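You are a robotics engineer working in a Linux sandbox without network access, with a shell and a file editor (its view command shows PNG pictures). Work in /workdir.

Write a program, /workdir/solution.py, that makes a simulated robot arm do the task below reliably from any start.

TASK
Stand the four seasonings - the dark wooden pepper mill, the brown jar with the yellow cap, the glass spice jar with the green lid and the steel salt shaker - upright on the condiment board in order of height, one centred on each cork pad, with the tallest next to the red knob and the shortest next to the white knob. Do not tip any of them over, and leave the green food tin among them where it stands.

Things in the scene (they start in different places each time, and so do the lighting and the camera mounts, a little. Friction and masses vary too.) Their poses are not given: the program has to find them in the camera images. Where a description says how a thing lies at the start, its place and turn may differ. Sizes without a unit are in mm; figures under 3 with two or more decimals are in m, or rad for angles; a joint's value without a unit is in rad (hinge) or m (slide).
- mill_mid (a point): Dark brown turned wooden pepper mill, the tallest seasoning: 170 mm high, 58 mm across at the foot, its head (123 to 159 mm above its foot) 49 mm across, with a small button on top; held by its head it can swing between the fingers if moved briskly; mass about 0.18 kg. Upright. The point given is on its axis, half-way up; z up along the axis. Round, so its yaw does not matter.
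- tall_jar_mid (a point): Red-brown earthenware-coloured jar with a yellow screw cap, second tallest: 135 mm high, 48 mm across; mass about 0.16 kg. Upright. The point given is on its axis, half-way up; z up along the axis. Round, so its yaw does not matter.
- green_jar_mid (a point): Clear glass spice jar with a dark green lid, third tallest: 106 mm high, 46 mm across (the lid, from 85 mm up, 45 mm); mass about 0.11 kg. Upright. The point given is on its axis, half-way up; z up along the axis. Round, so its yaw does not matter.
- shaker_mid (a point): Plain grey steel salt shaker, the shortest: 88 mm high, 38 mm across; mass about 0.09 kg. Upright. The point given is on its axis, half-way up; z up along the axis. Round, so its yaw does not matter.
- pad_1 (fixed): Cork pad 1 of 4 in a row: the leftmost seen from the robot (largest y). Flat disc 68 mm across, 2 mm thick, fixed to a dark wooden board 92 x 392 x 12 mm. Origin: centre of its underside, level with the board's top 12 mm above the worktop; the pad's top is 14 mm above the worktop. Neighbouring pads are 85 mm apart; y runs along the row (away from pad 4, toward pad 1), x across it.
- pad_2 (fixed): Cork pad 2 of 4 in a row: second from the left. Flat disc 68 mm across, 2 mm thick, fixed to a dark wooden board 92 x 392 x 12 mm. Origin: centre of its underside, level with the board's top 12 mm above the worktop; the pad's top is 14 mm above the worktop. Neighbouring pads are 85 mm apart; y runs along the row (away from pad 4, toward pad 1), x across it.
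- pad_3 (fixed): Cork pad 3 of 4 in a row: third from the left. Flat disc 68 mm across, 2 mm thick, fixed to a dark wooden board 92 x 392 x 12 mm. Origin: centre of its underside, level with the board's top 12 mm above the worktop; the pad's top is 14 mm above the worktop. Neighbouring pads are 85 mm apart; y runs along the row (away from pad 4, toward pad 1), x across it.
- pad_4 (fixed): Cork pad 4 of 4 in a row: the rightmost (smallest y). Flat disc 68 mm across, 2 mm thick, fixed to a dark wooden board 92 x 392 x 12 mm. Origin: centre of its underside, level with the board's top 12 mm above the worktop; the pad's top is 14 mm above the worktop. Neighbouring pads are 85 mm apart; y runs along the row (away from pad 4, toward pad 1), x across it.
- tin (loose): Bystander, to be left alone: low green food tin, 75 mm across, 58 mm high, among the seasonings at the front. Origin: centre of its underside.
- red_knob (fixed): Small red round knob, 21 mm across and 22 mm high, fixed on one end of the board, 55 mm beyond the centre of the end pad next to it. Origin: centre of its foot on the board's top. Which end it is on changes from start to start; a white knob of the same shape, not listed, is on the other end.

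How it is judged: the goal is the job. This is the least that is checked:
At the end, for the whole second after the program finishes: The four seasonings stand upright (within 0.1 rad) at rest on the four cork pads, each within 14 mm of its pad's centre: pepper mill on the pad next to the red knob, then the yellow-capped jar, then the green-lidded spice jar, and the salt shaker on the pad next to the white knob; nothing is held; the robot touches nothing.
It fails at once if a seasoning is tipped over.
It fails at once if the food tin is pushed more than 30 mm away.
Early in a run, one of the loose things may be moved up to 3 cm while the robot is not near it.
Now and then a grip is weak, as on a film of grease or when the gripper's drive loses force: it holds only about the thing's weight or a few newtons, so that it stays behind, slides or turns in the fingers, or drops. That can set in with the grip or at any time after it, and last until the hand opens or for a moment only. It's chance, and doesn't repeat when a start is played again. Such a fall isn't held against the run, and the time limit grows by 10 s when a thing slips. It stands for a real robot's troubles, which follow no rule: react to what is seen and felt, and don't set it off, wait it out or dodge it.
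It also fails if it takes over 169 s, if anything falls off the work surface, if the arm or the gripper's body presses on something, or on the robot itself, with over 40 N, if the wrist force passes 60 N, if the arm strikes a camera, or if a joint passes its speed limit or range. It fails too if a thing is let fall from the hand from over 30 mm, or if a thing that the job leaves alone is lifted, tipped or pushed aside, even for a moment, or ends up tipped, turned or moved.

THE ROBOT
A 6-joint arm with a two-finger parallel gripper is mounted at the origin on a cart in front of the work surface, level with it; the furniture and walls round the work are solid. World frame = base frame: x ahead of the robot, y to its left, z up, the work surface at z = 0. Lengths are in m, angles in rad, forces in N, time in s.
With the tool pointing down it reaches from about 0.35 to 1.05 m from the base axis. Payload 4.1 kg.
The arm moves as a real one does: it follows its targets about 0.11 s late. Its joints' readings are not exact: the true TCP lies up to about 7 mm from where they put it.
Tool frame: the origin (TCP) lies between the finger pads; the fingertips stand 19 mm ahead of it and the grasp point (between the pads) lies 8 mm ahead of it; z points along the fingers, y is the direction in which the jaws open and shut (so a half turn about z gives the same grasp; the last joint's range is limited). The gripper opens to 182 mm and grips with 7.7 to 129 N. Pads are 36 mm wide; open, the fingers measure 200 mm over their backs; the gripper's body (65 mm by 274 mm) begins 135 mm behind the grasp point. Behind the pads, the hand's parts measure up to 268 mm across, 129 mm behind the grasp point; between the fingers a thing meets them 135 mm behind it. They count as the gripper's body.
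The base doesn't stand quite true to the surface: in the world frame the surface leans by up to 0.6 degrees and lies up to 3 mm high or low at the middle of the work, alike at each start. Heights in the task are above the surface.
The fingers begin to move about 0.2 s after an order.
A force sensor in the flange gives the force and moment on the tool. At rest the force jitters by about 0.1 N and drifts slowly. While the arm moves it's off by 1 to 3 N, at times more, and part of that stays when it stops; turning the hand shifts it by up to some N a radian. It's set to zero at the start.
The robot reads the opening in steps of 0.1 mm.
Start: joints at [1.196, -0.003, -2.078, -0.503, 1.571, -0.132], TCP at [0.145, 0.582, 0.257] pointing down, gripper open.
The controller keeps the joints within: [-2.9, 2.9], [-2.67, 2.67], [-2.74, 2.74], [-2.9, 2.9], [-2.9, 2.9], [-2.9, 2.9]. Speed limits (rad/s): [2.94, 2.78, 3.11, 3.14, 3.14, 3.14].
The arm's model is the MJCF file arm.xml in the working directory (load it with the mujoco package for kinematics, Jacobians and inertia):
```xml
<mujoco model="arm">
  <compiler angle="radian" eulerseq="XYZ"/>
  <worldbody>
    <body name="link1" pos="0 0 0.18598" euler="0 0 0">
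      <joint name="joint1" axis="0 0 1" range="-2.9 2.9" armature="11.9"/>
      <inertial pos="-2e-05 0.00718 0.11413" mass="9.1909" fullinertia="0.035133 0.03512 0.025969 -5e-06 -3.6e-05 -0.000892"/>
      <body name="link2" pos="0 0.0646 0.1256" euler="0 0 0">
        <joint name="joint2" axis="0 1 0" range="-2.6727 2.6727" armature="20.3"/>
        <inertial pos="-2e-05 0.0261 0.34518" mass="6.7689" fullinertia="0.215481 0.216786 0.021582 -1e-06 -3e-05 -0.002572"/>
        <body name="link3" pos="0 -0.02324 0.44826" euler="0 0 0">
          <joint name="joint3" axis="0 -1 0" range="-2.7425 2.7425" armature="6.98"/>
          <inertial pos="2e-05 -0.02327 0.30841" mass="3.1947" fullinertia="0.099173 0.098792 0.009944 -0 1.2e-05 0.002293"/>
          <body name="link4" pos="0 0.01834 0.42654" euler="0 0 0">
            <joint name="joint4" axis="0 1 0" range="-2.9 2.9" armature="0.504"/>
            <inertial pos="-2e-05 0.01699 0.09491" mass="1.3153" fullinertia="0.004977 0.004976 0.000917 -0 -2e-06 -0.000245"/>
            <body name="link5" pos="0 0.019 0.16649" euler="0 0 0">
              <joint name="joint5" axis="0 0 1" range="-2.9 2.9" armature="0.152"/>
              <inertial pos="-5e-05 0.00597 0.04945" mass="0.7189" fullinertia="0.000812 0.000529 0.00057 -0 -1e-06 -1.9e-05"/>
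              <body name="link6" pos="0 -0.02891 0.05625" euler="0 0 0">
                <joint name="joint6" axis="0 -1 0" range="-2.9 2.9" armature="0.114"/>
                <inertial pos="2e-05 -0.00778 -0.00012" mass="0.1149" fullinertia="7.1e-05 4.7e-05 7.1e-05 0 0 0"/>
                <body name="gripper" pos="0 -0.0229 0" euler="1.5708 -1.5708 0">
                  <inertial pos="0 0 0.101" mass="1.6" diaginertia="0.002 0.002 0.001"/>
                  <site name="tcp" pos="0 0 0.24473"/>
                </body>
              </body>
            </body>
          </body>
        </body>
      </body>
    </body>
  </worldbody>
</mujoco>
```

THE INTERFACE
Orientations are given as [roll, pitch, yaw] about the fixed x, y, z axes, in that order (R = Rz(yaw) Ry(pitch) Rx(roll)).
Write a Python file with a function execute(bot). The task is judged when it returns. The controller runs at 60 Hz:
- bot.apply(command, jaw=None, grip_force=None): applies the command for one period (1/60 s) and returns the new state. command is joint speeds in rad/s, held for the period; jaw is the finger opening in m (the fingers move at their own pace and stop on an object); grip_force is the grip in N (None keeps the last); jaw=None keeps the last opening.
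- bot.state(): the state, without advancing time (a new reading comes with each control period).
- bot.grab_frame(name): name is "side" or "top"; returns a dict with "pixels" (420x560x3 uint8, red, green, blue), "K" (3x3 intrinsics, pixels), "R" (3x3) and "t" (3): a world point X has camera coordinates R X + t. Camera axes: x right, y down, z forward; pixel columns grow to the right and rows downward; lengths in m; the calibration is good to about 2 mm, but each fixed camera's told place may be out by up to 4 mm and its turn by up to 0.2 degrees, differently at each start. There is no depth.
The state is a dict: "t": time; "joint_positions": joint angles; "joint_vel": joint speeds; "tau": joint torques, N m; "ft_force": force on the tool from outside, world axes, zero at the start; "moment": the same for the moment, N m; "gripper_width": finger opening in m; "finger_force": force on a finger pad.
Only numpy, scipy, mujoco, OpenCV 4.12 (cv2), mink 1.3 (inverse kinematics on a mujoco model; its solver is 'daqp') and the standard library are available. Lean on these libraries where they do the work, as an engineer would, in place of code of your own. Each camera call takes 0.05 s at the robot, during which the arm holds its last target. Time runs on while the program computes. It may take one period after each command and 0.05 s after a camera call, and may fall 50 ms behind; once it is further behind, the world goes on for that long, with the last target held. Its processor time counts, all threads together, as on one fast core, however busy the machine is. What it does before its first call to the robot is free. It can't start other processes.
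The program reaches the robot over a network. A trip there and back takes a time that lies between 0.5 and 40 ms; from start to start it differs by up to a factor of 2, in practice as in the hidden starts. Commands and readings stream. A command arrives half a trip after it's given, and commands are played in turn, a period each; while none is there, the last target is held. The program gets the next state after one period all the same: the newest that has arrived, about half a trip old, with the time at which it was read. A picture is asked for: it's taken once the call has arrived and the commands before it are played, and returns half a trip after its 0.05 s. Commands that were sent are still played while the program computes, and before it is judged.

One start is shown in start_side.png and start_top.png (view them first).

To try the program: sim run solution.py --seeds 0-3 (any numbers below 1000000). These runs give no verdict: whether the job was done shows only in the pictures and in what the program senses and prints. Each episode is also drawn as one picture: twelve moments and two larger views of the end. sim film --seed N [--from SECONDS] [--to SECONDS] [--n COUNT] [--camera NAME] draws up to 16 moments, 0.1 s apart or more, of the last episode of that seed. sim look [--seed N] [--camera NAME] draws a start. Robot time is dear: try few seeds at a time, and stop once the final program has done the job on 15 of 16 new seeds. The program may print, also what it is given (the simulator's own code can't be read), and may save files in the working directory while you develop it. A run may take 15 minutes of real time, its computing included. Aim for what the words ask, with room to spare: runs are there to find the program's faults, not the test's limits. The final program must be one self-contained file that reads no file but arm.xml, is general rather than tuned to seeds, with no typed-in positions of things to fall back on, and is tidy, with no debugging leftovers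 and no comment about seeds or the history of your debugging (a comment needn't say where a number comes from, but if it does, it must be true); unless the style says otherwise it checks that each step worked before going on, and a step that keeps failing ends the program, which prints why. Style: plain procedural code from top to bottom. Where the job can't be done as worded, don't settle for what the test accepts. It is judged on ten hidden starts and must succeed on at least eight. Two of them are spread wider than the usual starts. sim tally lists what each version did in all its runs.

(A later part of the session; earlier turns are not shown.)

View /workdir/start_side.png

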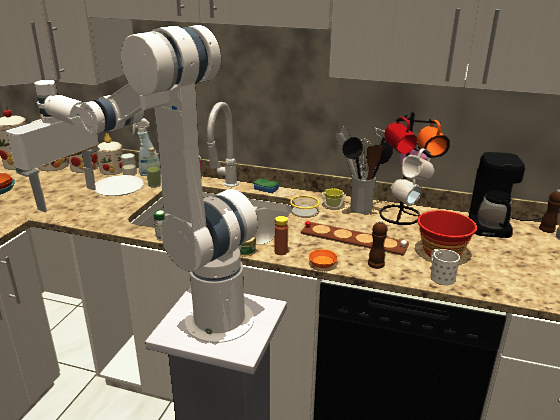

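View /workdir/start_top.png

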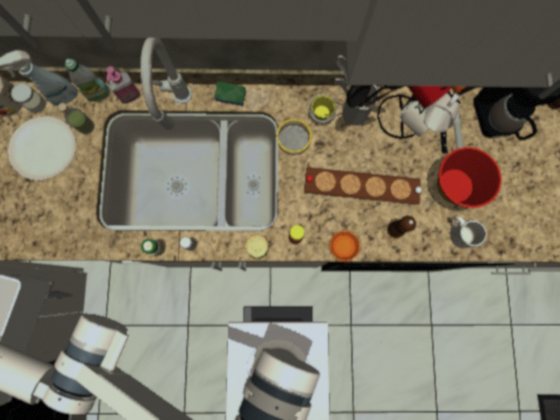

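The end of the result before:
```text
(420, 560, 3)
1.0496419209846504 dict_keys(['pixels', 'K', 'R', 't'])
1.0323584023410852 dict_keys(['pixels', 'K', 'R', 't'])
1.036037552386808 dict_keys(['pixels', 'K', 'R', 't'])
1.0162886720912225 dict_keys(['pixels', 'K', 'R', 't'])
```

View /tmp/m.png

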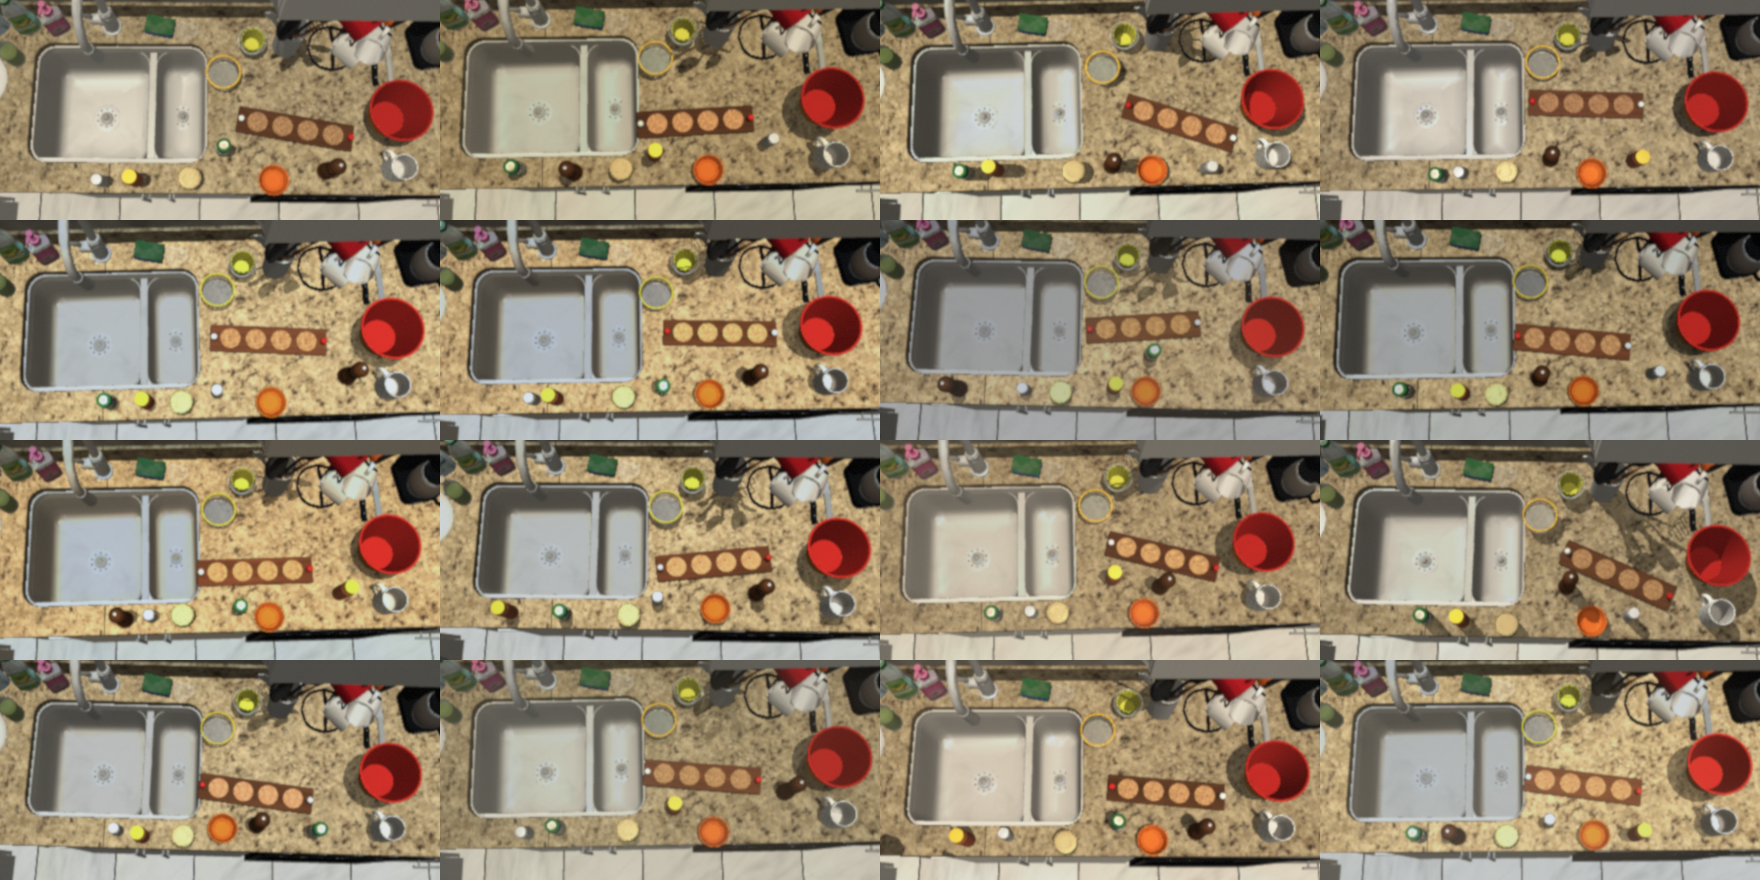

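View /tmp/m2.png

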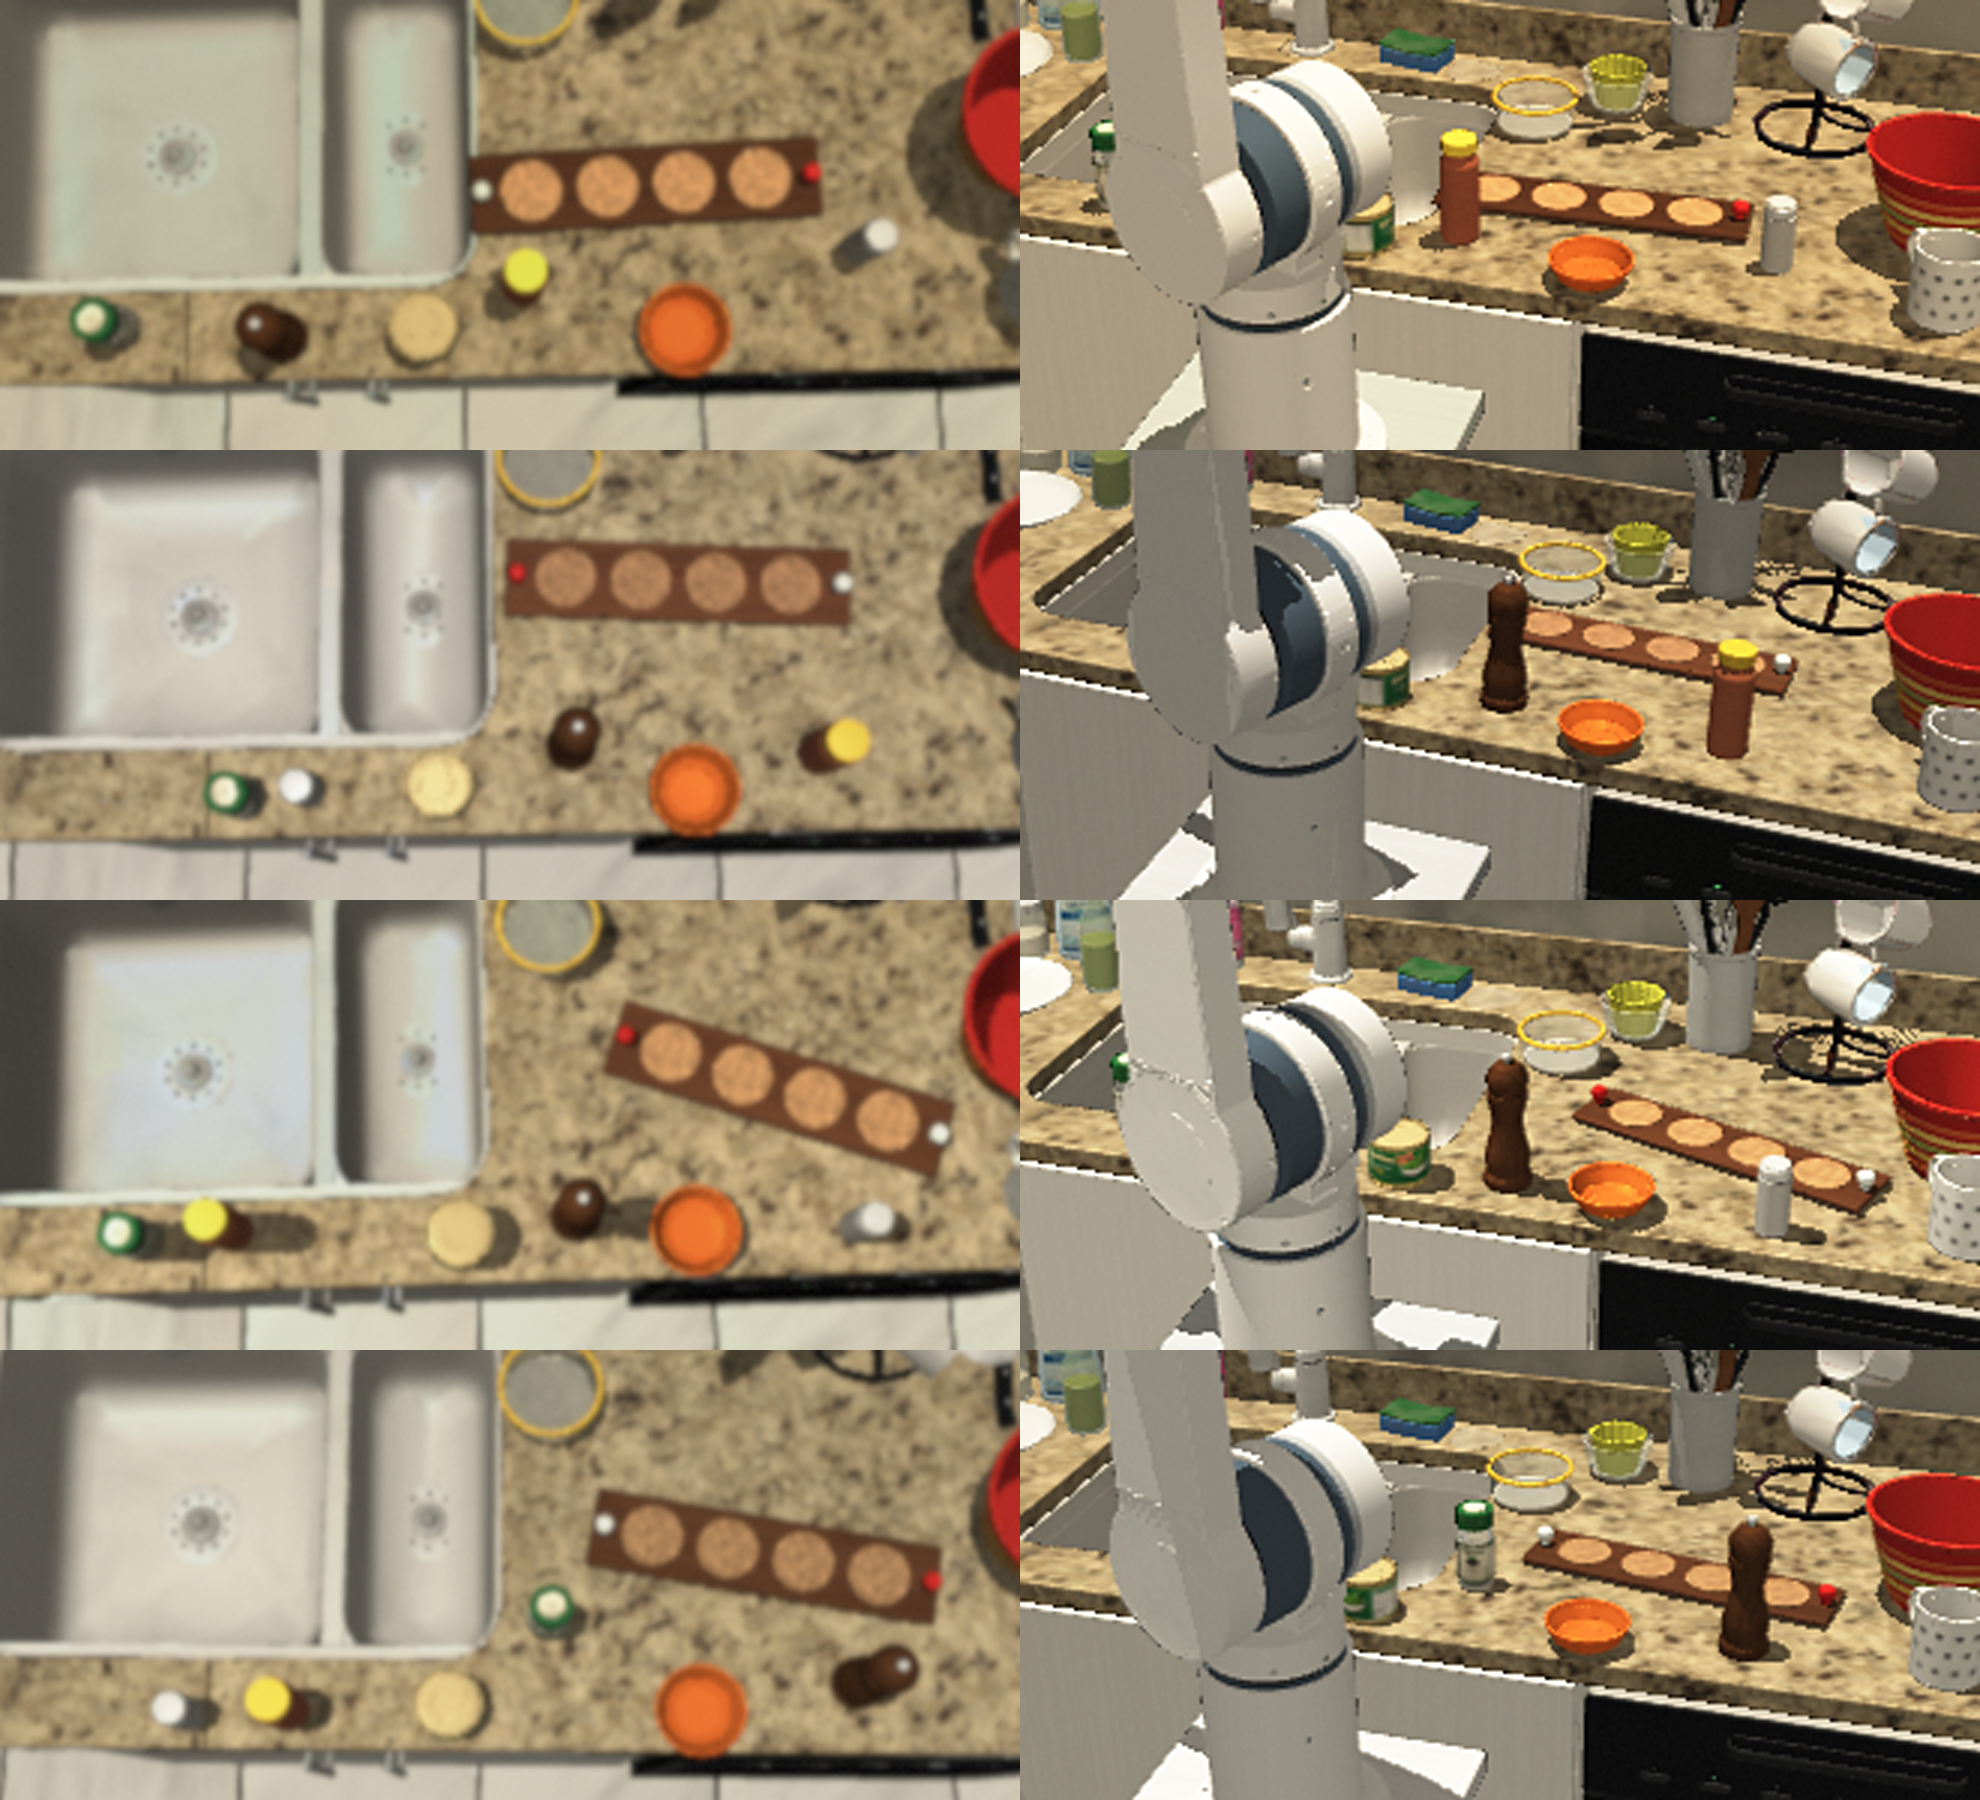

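```bash
cd /workdir; cat > geo.py <<'E'
import pickle,glob,cv2,numpy as np
d=pickle.load(open(sorted(glob.glob('data/start*'))[1],'rb'))
def proj(f,X):
    p=(f['K']@(f['R']@np.atleast_2d(X).T+f['t'][:,None])); return (p[:2]/p[2]).T
out=[]
for n in('top','side'):
    f=d[n][0]; im=cv2.resize(f['pixels'][:,:,::-1],None,fx=3,fy=3,interpolation=cv2.INTER_CUBIC)
    for x in np.arange(.4,1.11,.1):
        for y in np.arange(-.8,.81,.1):
            u=(proj(f,[x,y,0])[0]*3+1).astype(int); cv2.circle(im,tuple(map(int,u)),2,(255,0,0),-1)
            if abs(x-.4)<.01: cv2.putText(im,'%.1f'%y,tuple(map(int,u+[0,15])),0,.5,(255,0,0),1)
    cv2.imwrite('/tmp/%s.png'%n,im)
E
python geo.py
```

View /tmp/top.png

View /tmp/side.png

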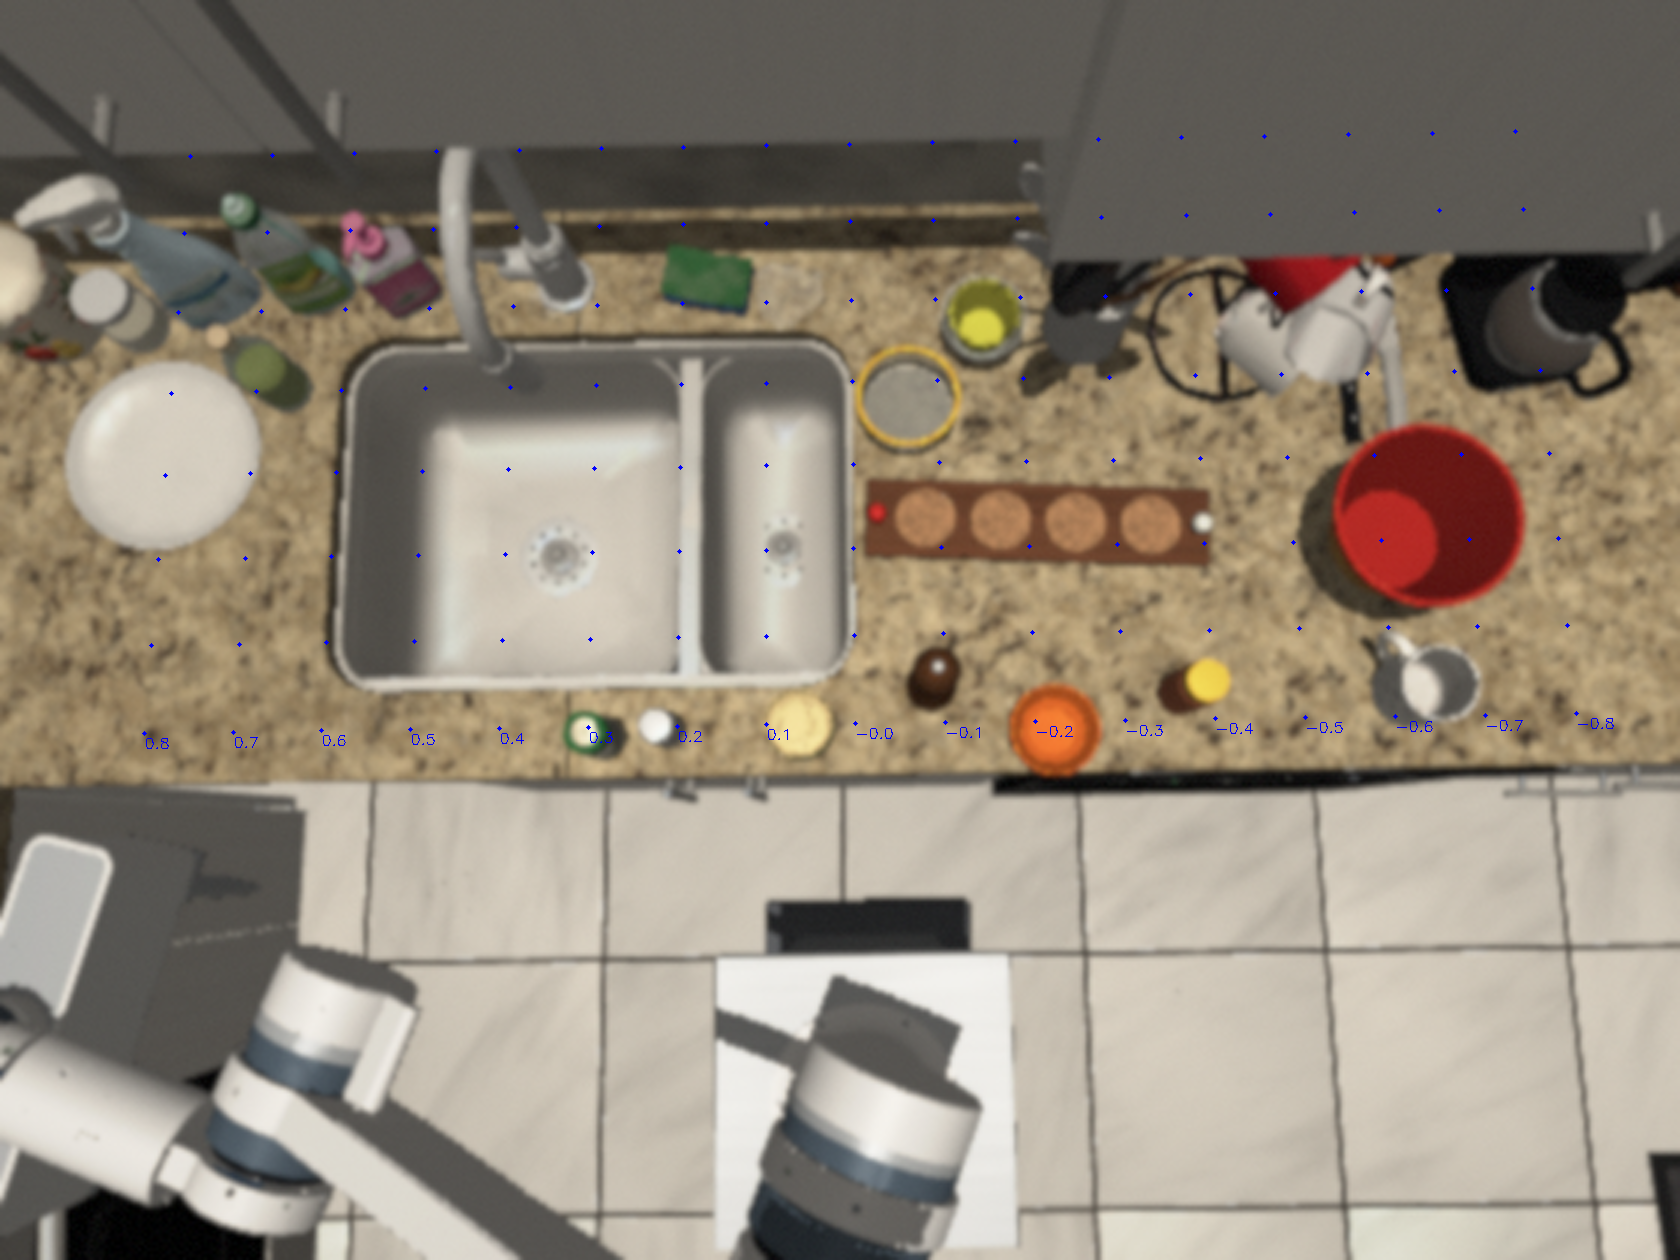

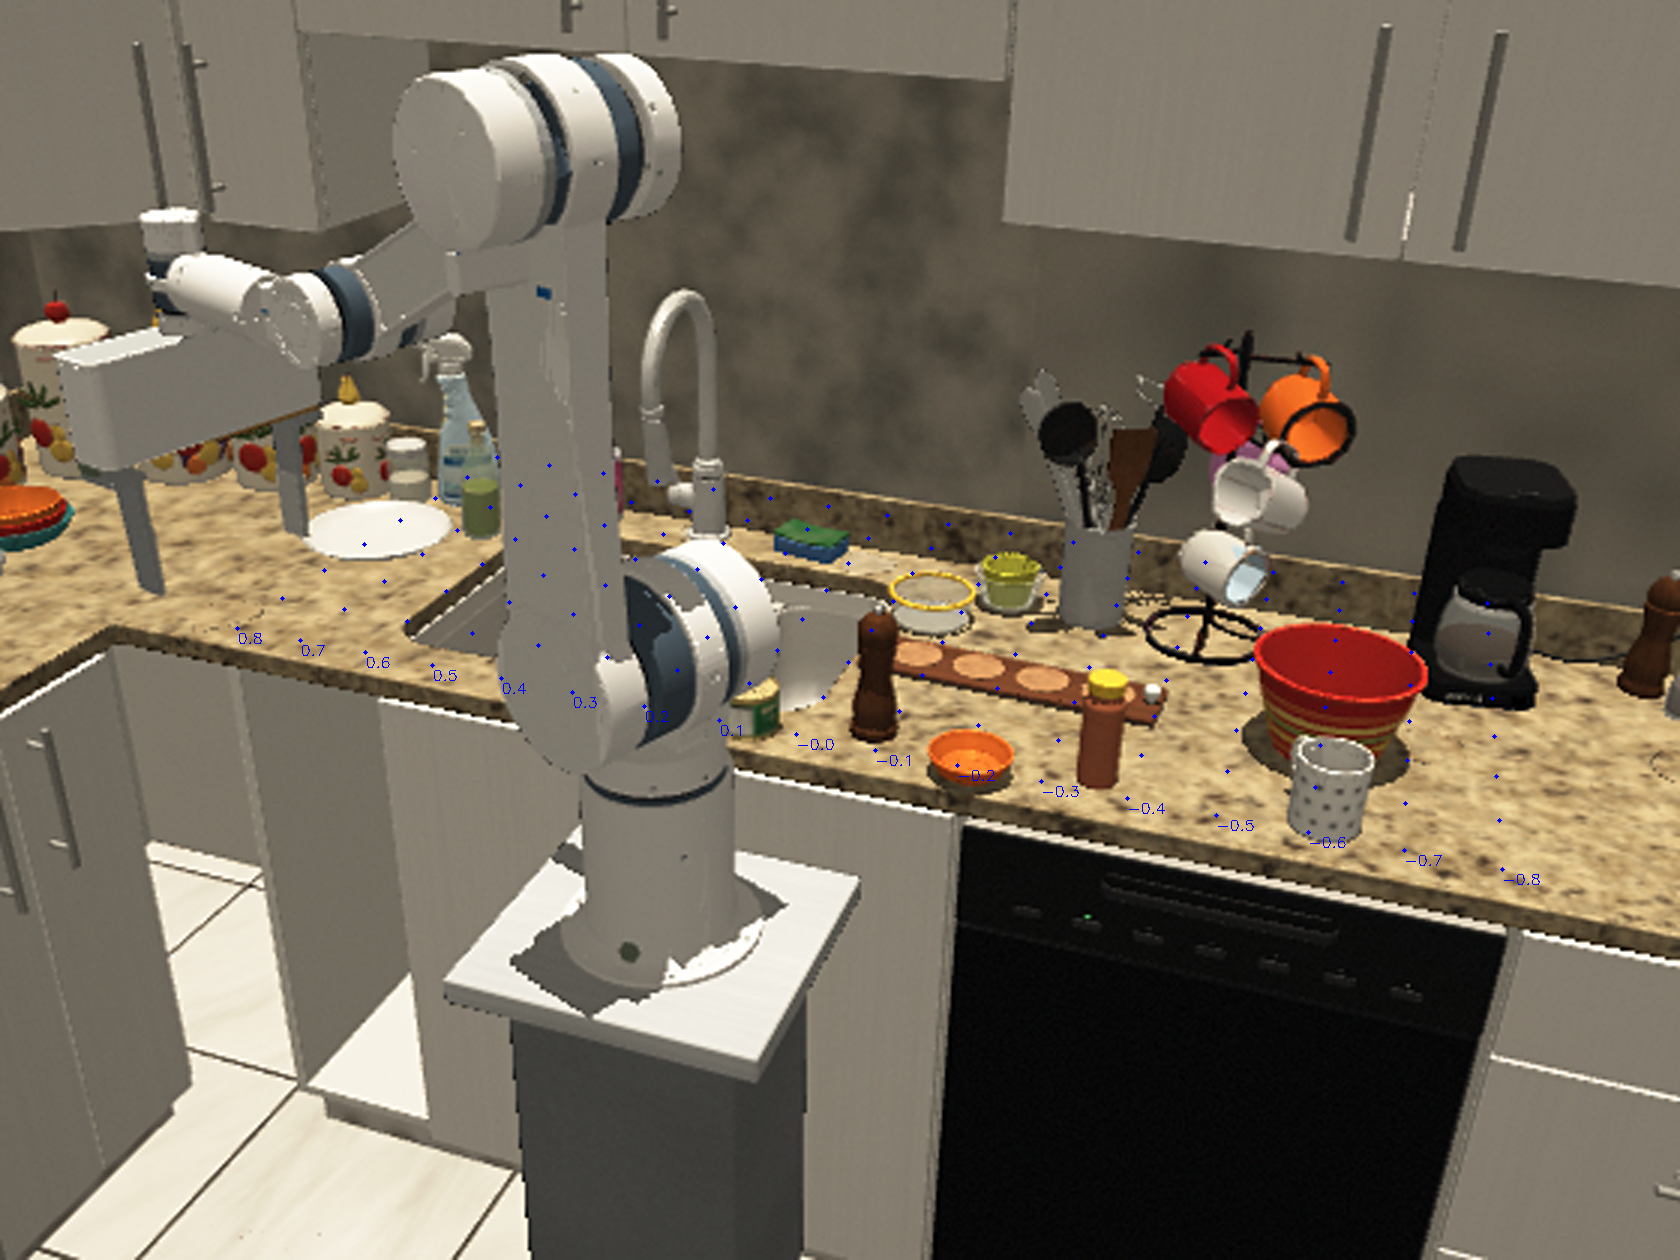

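```bash
cd /workdir; cat >> geo.py <<'E'
def tri(a,b):
    P=[d[n][0]['K']@np.c_[d[n][0]['R'],d[n][0]['t']] for n in('top','side')]
    X=cv2.triangulatePoints(P[0],P[1],(np.array(a,float)[:,None]-1)/3,(np.array(b,float)[:,None]-1)/3); X=(X[:3]/X[3]).ravel()
    return X.round(3),(proj(d['top'][0],X)*3+1-a).round(1),(proj(d['side'][0],X)*3+1-b).round(1)
for n,a,b in [('cab',(1048,260),(1004,220)),('faucet tip',(495,365),(660,485)),('mug',(1260,350),(1225,568)),('mug2',(1330,345),(1243,490)),('redbowl',(1430,515),(1340,658)),('dotmug',(1435,685),(1332,755)),('orange',(1056,732),(971,750)),('ybowl',(908,398),(932,591)),('cap',(1209,680),(1107,678)),('button',(938,666),(879,606)),('wknob',(1203,522),(1153,692)),('redmug',(1290,265),(1210,405))]: print(n,*tri(a,b))
import mujoco
m=mujoco.MjModel.from_xml_path('arm.xml');D=mujoco.MjData(m);D.qpos[:]=d['s']['joint_positions'];mujoco.mj_forward(m,D)
print(D.xpos.round(3),D.site_xpos,D.site_xmat.reshape(3,3).round(3))
E
python geo.py
```

```text
cab [ 0.674 -0.15   0.572] [[ 2.2 -0.7]] [[-0.8  0.2]]
faucet tip [0.783 0.361 0.131] [[16.1 -6.5]] [[-7.9 -1. ]]
mug [ 0.782 -0.443  0.131] [[ 8.  -2.6]] [[-4.1  1.3]]
mug2 [ 0.731 -0.459  0.261] [[ 0.1 -0. ]] [[-0.1  0. ]]
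redbowl [ 0.599 -0.603  0.12 ] [[ 0.2 -0. ]] [[-0.1  0. ]]
dotmug [ 0.425 -0.609  0.087] [[ 0.9 -0.3]] [[-0.6  0.2]]
orange [ 0.385 -0.218  0.033] [[ 0.3 -0.1]] [[-0.2  0. ]]
ybowl [ 0.764 -0.065  0.043] [[ 0.8 -0.3]] [[-0.4  0. ]]
cap [ 0.428 -0.359  0.133] [[-1.2  0.4]] [[ 0.7 -0.1]]
button [ 0.442 -0.085  0.168] [[ 0.3 -0.1]] [[-0.2  0. ]]
wknob [ 0.619 -0.393  0.023] [[-0.2  0.1]] [[ 0.1 -0. ]]
redmug [ 0.773 -0.4    0.348] [[ 5.1 -1.7]] [[-2.3  0.8]]
[[ 0.     0.     0.   ]
 [ 0.     0.     0.186]
 [-0.06   0.024  0.312]
 [-0.039  0.014  0.76 ]
 [ 0.081  0.368  0.554]
 [ 0.124  0.53   0.553]
 [ 0.145  0.582  0.524]
 [ 0.145  0.582  0.501]] [[0.14463729 0.58184706 0.2567606 ]] [[ 0.241  0.97  -0.001]
 [ 0.97  -0.241 -0.001]
 [-0.001 -0.    -1.   ]]
```

```bash
cd /workdir; mkdir -p looks; for i in $(seq 2 17); do cp pics/look_$i.png looks/top_$((i-2)).png; done; time (for s in $(seq 16 79); do p=$(sim look --seed $s --camera top | tail -1 | cut -d' ' -f2); mv $p looks/top_$s.png; done); sim tally
python -c "
import cv2,numpy as np
ims=[cv2.imread('looks/top_%d.png'%i)[130:280,90:490] for i in range(16,80)]
for k in range(2): cv2.imwrite('/tmp/m%d.png'%k,np.vstack([np.hstack(ims[k*32+i*4:k*32+i*4+4]) for i in range(8)]))
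"
cat >> geo.py <<'E'
for z in (.55,.57,.58,.6): print(z,proj(d['side'][0],[.145,.582,z])*3+1)
E
python geo.py | tail -4
```

View /tmp/m0.png

View /tmp/m1.png

```text
version 1, cap.py: 4 runs, on seeds 0-3; peak wrist force 0 N, highest fall 0 mm, largest shift of a thing to be left alone 0 mm
The program as it stands hasn't run.
0.55 [[175.90118827 282.55085599]]
0.57 [[172.55595154 262.84391071]]
0.58 [[170.86903766 252.90622251]]
0.6 [[167.46620927 232.86000201]]

real	2m28.259s
user	0m2.125s
sys	0m0.634s
```

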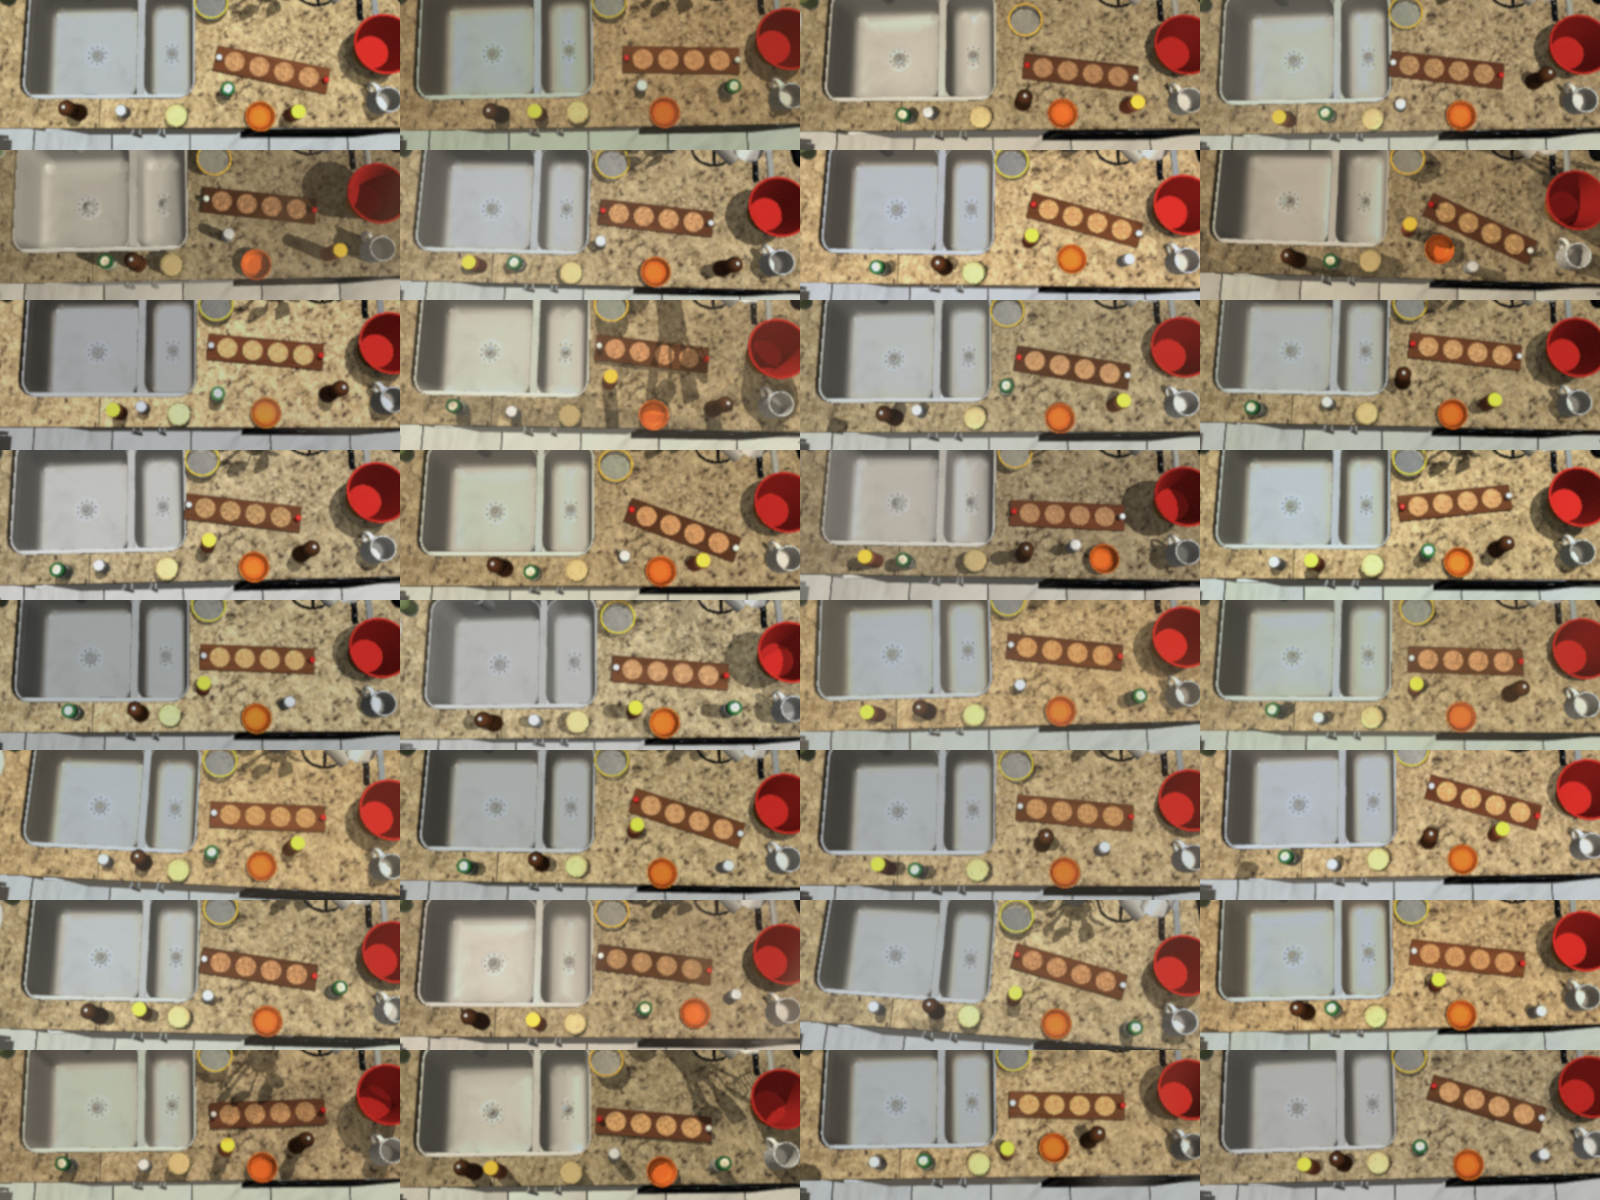

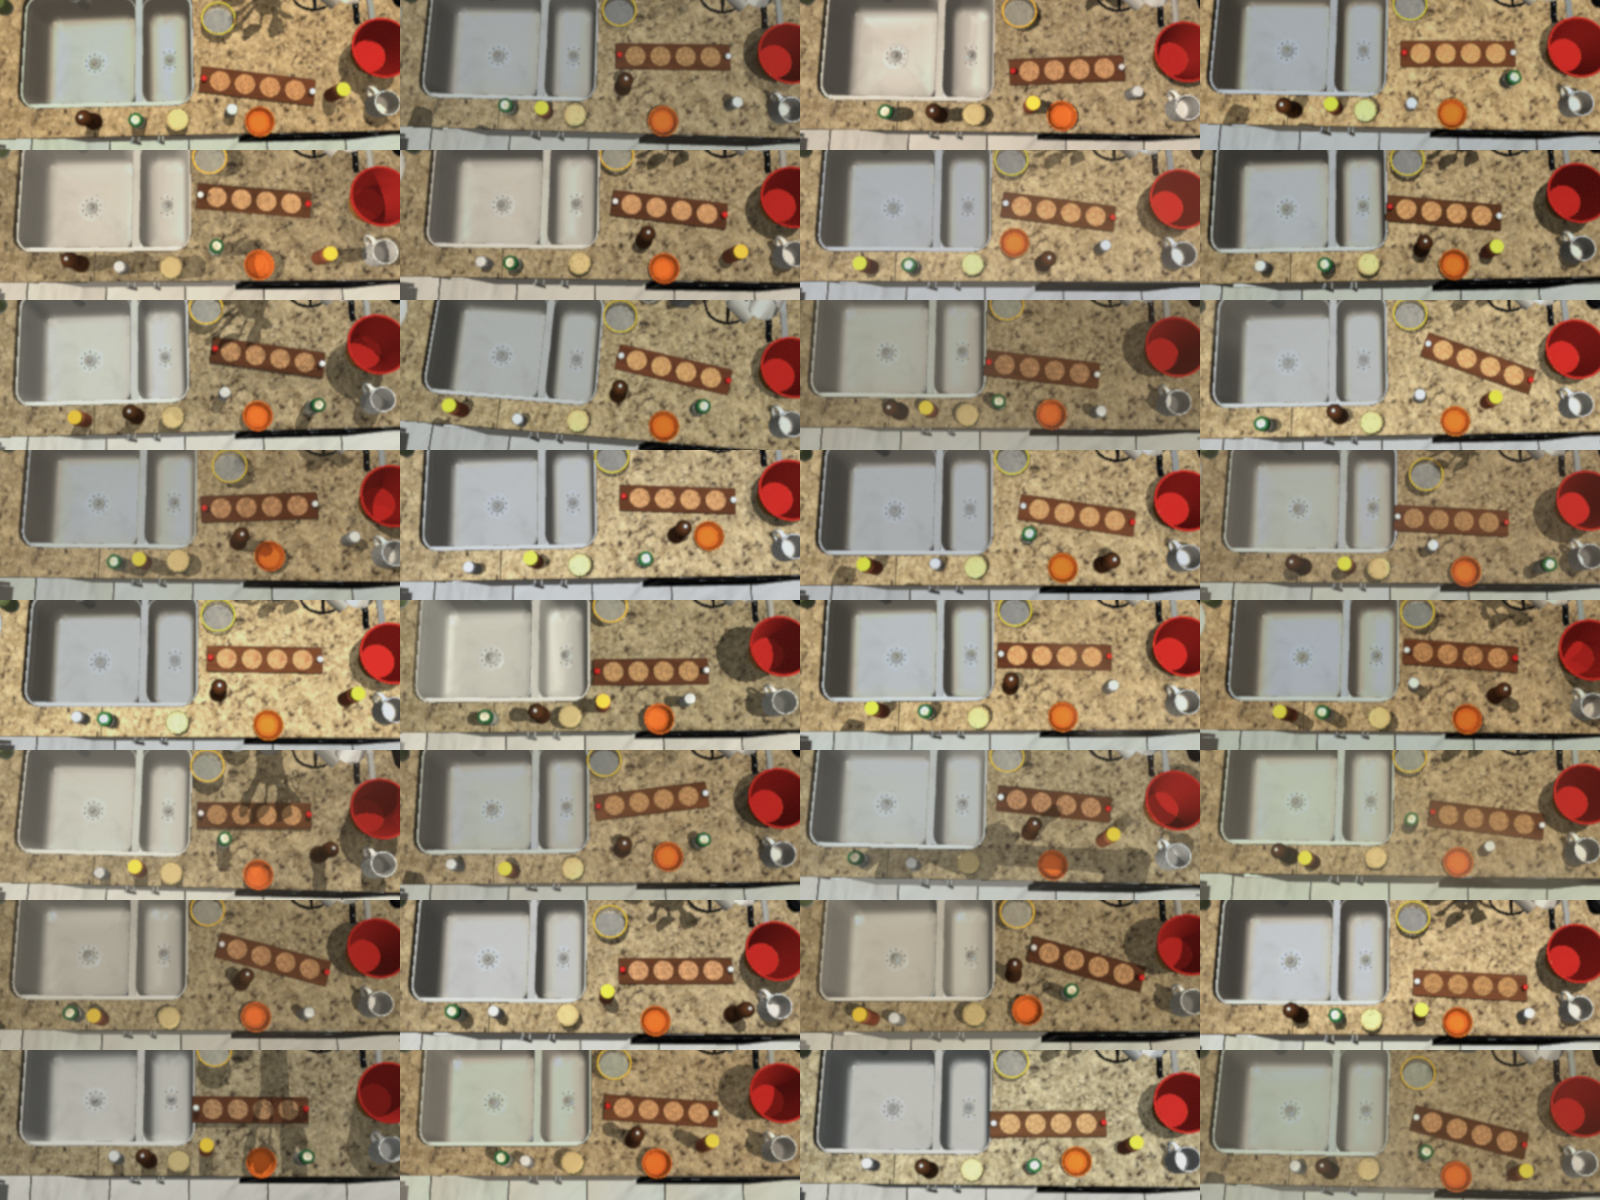

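```bash
cd /workdir; python -c "
import cv2,numpy as np
ims=[]
for i in (20,23,25,45,66,67,76,38,64,34):
    im=cv2.imread('looks/top_%d.png'%i).astype(np.float32)
    med=np.median(im[150:255,300:440].reshape(-1,3),0); print(i,med)
    im=np.clip(im/med*np.array([90,130,155]),0,255).astype(np.uint8)
    ims.append(cv2.resize(im[160:270,125:455],None,fx=3,fy=3,interpolation=cv2.INTER_CUBIC))
cv2.imwrite('/tmp/m0.png',np.vstack([np.hstack(ims[i*2:i*2+2]) for i in range(5)]))
import pickle,glob
fs=sorted(glob.glob('data/start*'))
D=[pickle.load(open(f,'rb'))['side'][0]['pixels'][:,:,::-1] for f in fs]
c=[D[1][195:255,275:315],D[2][205:265,272:312],D[3][205:265,262:302],D[0][195:255,258:298],D[0][205:265,362:402],D[2][215:275,238:278]]
cv2.imwrite('/tmp/m1.png',cv2.resize(np.hstack(c),None,fx=8,fy=8,interpolation=cv2.INTER_CUBIC))
"
```

View /tmp/m0.png

View /tmp/m1.png

```text
20 [ 76. 108. 129.]
23 [ 80. 114. 138.]
25 [ 89. 121. 148.]
45 [ 85. 119. 139.]
66 [113. 157. 185.]
67 [ 87. 125. 154.]
76 [ 83. 110. 129.]
38 [106. 145. 171.]
64 [128. 175. 204.]
34 [103. 147. 178.]
```

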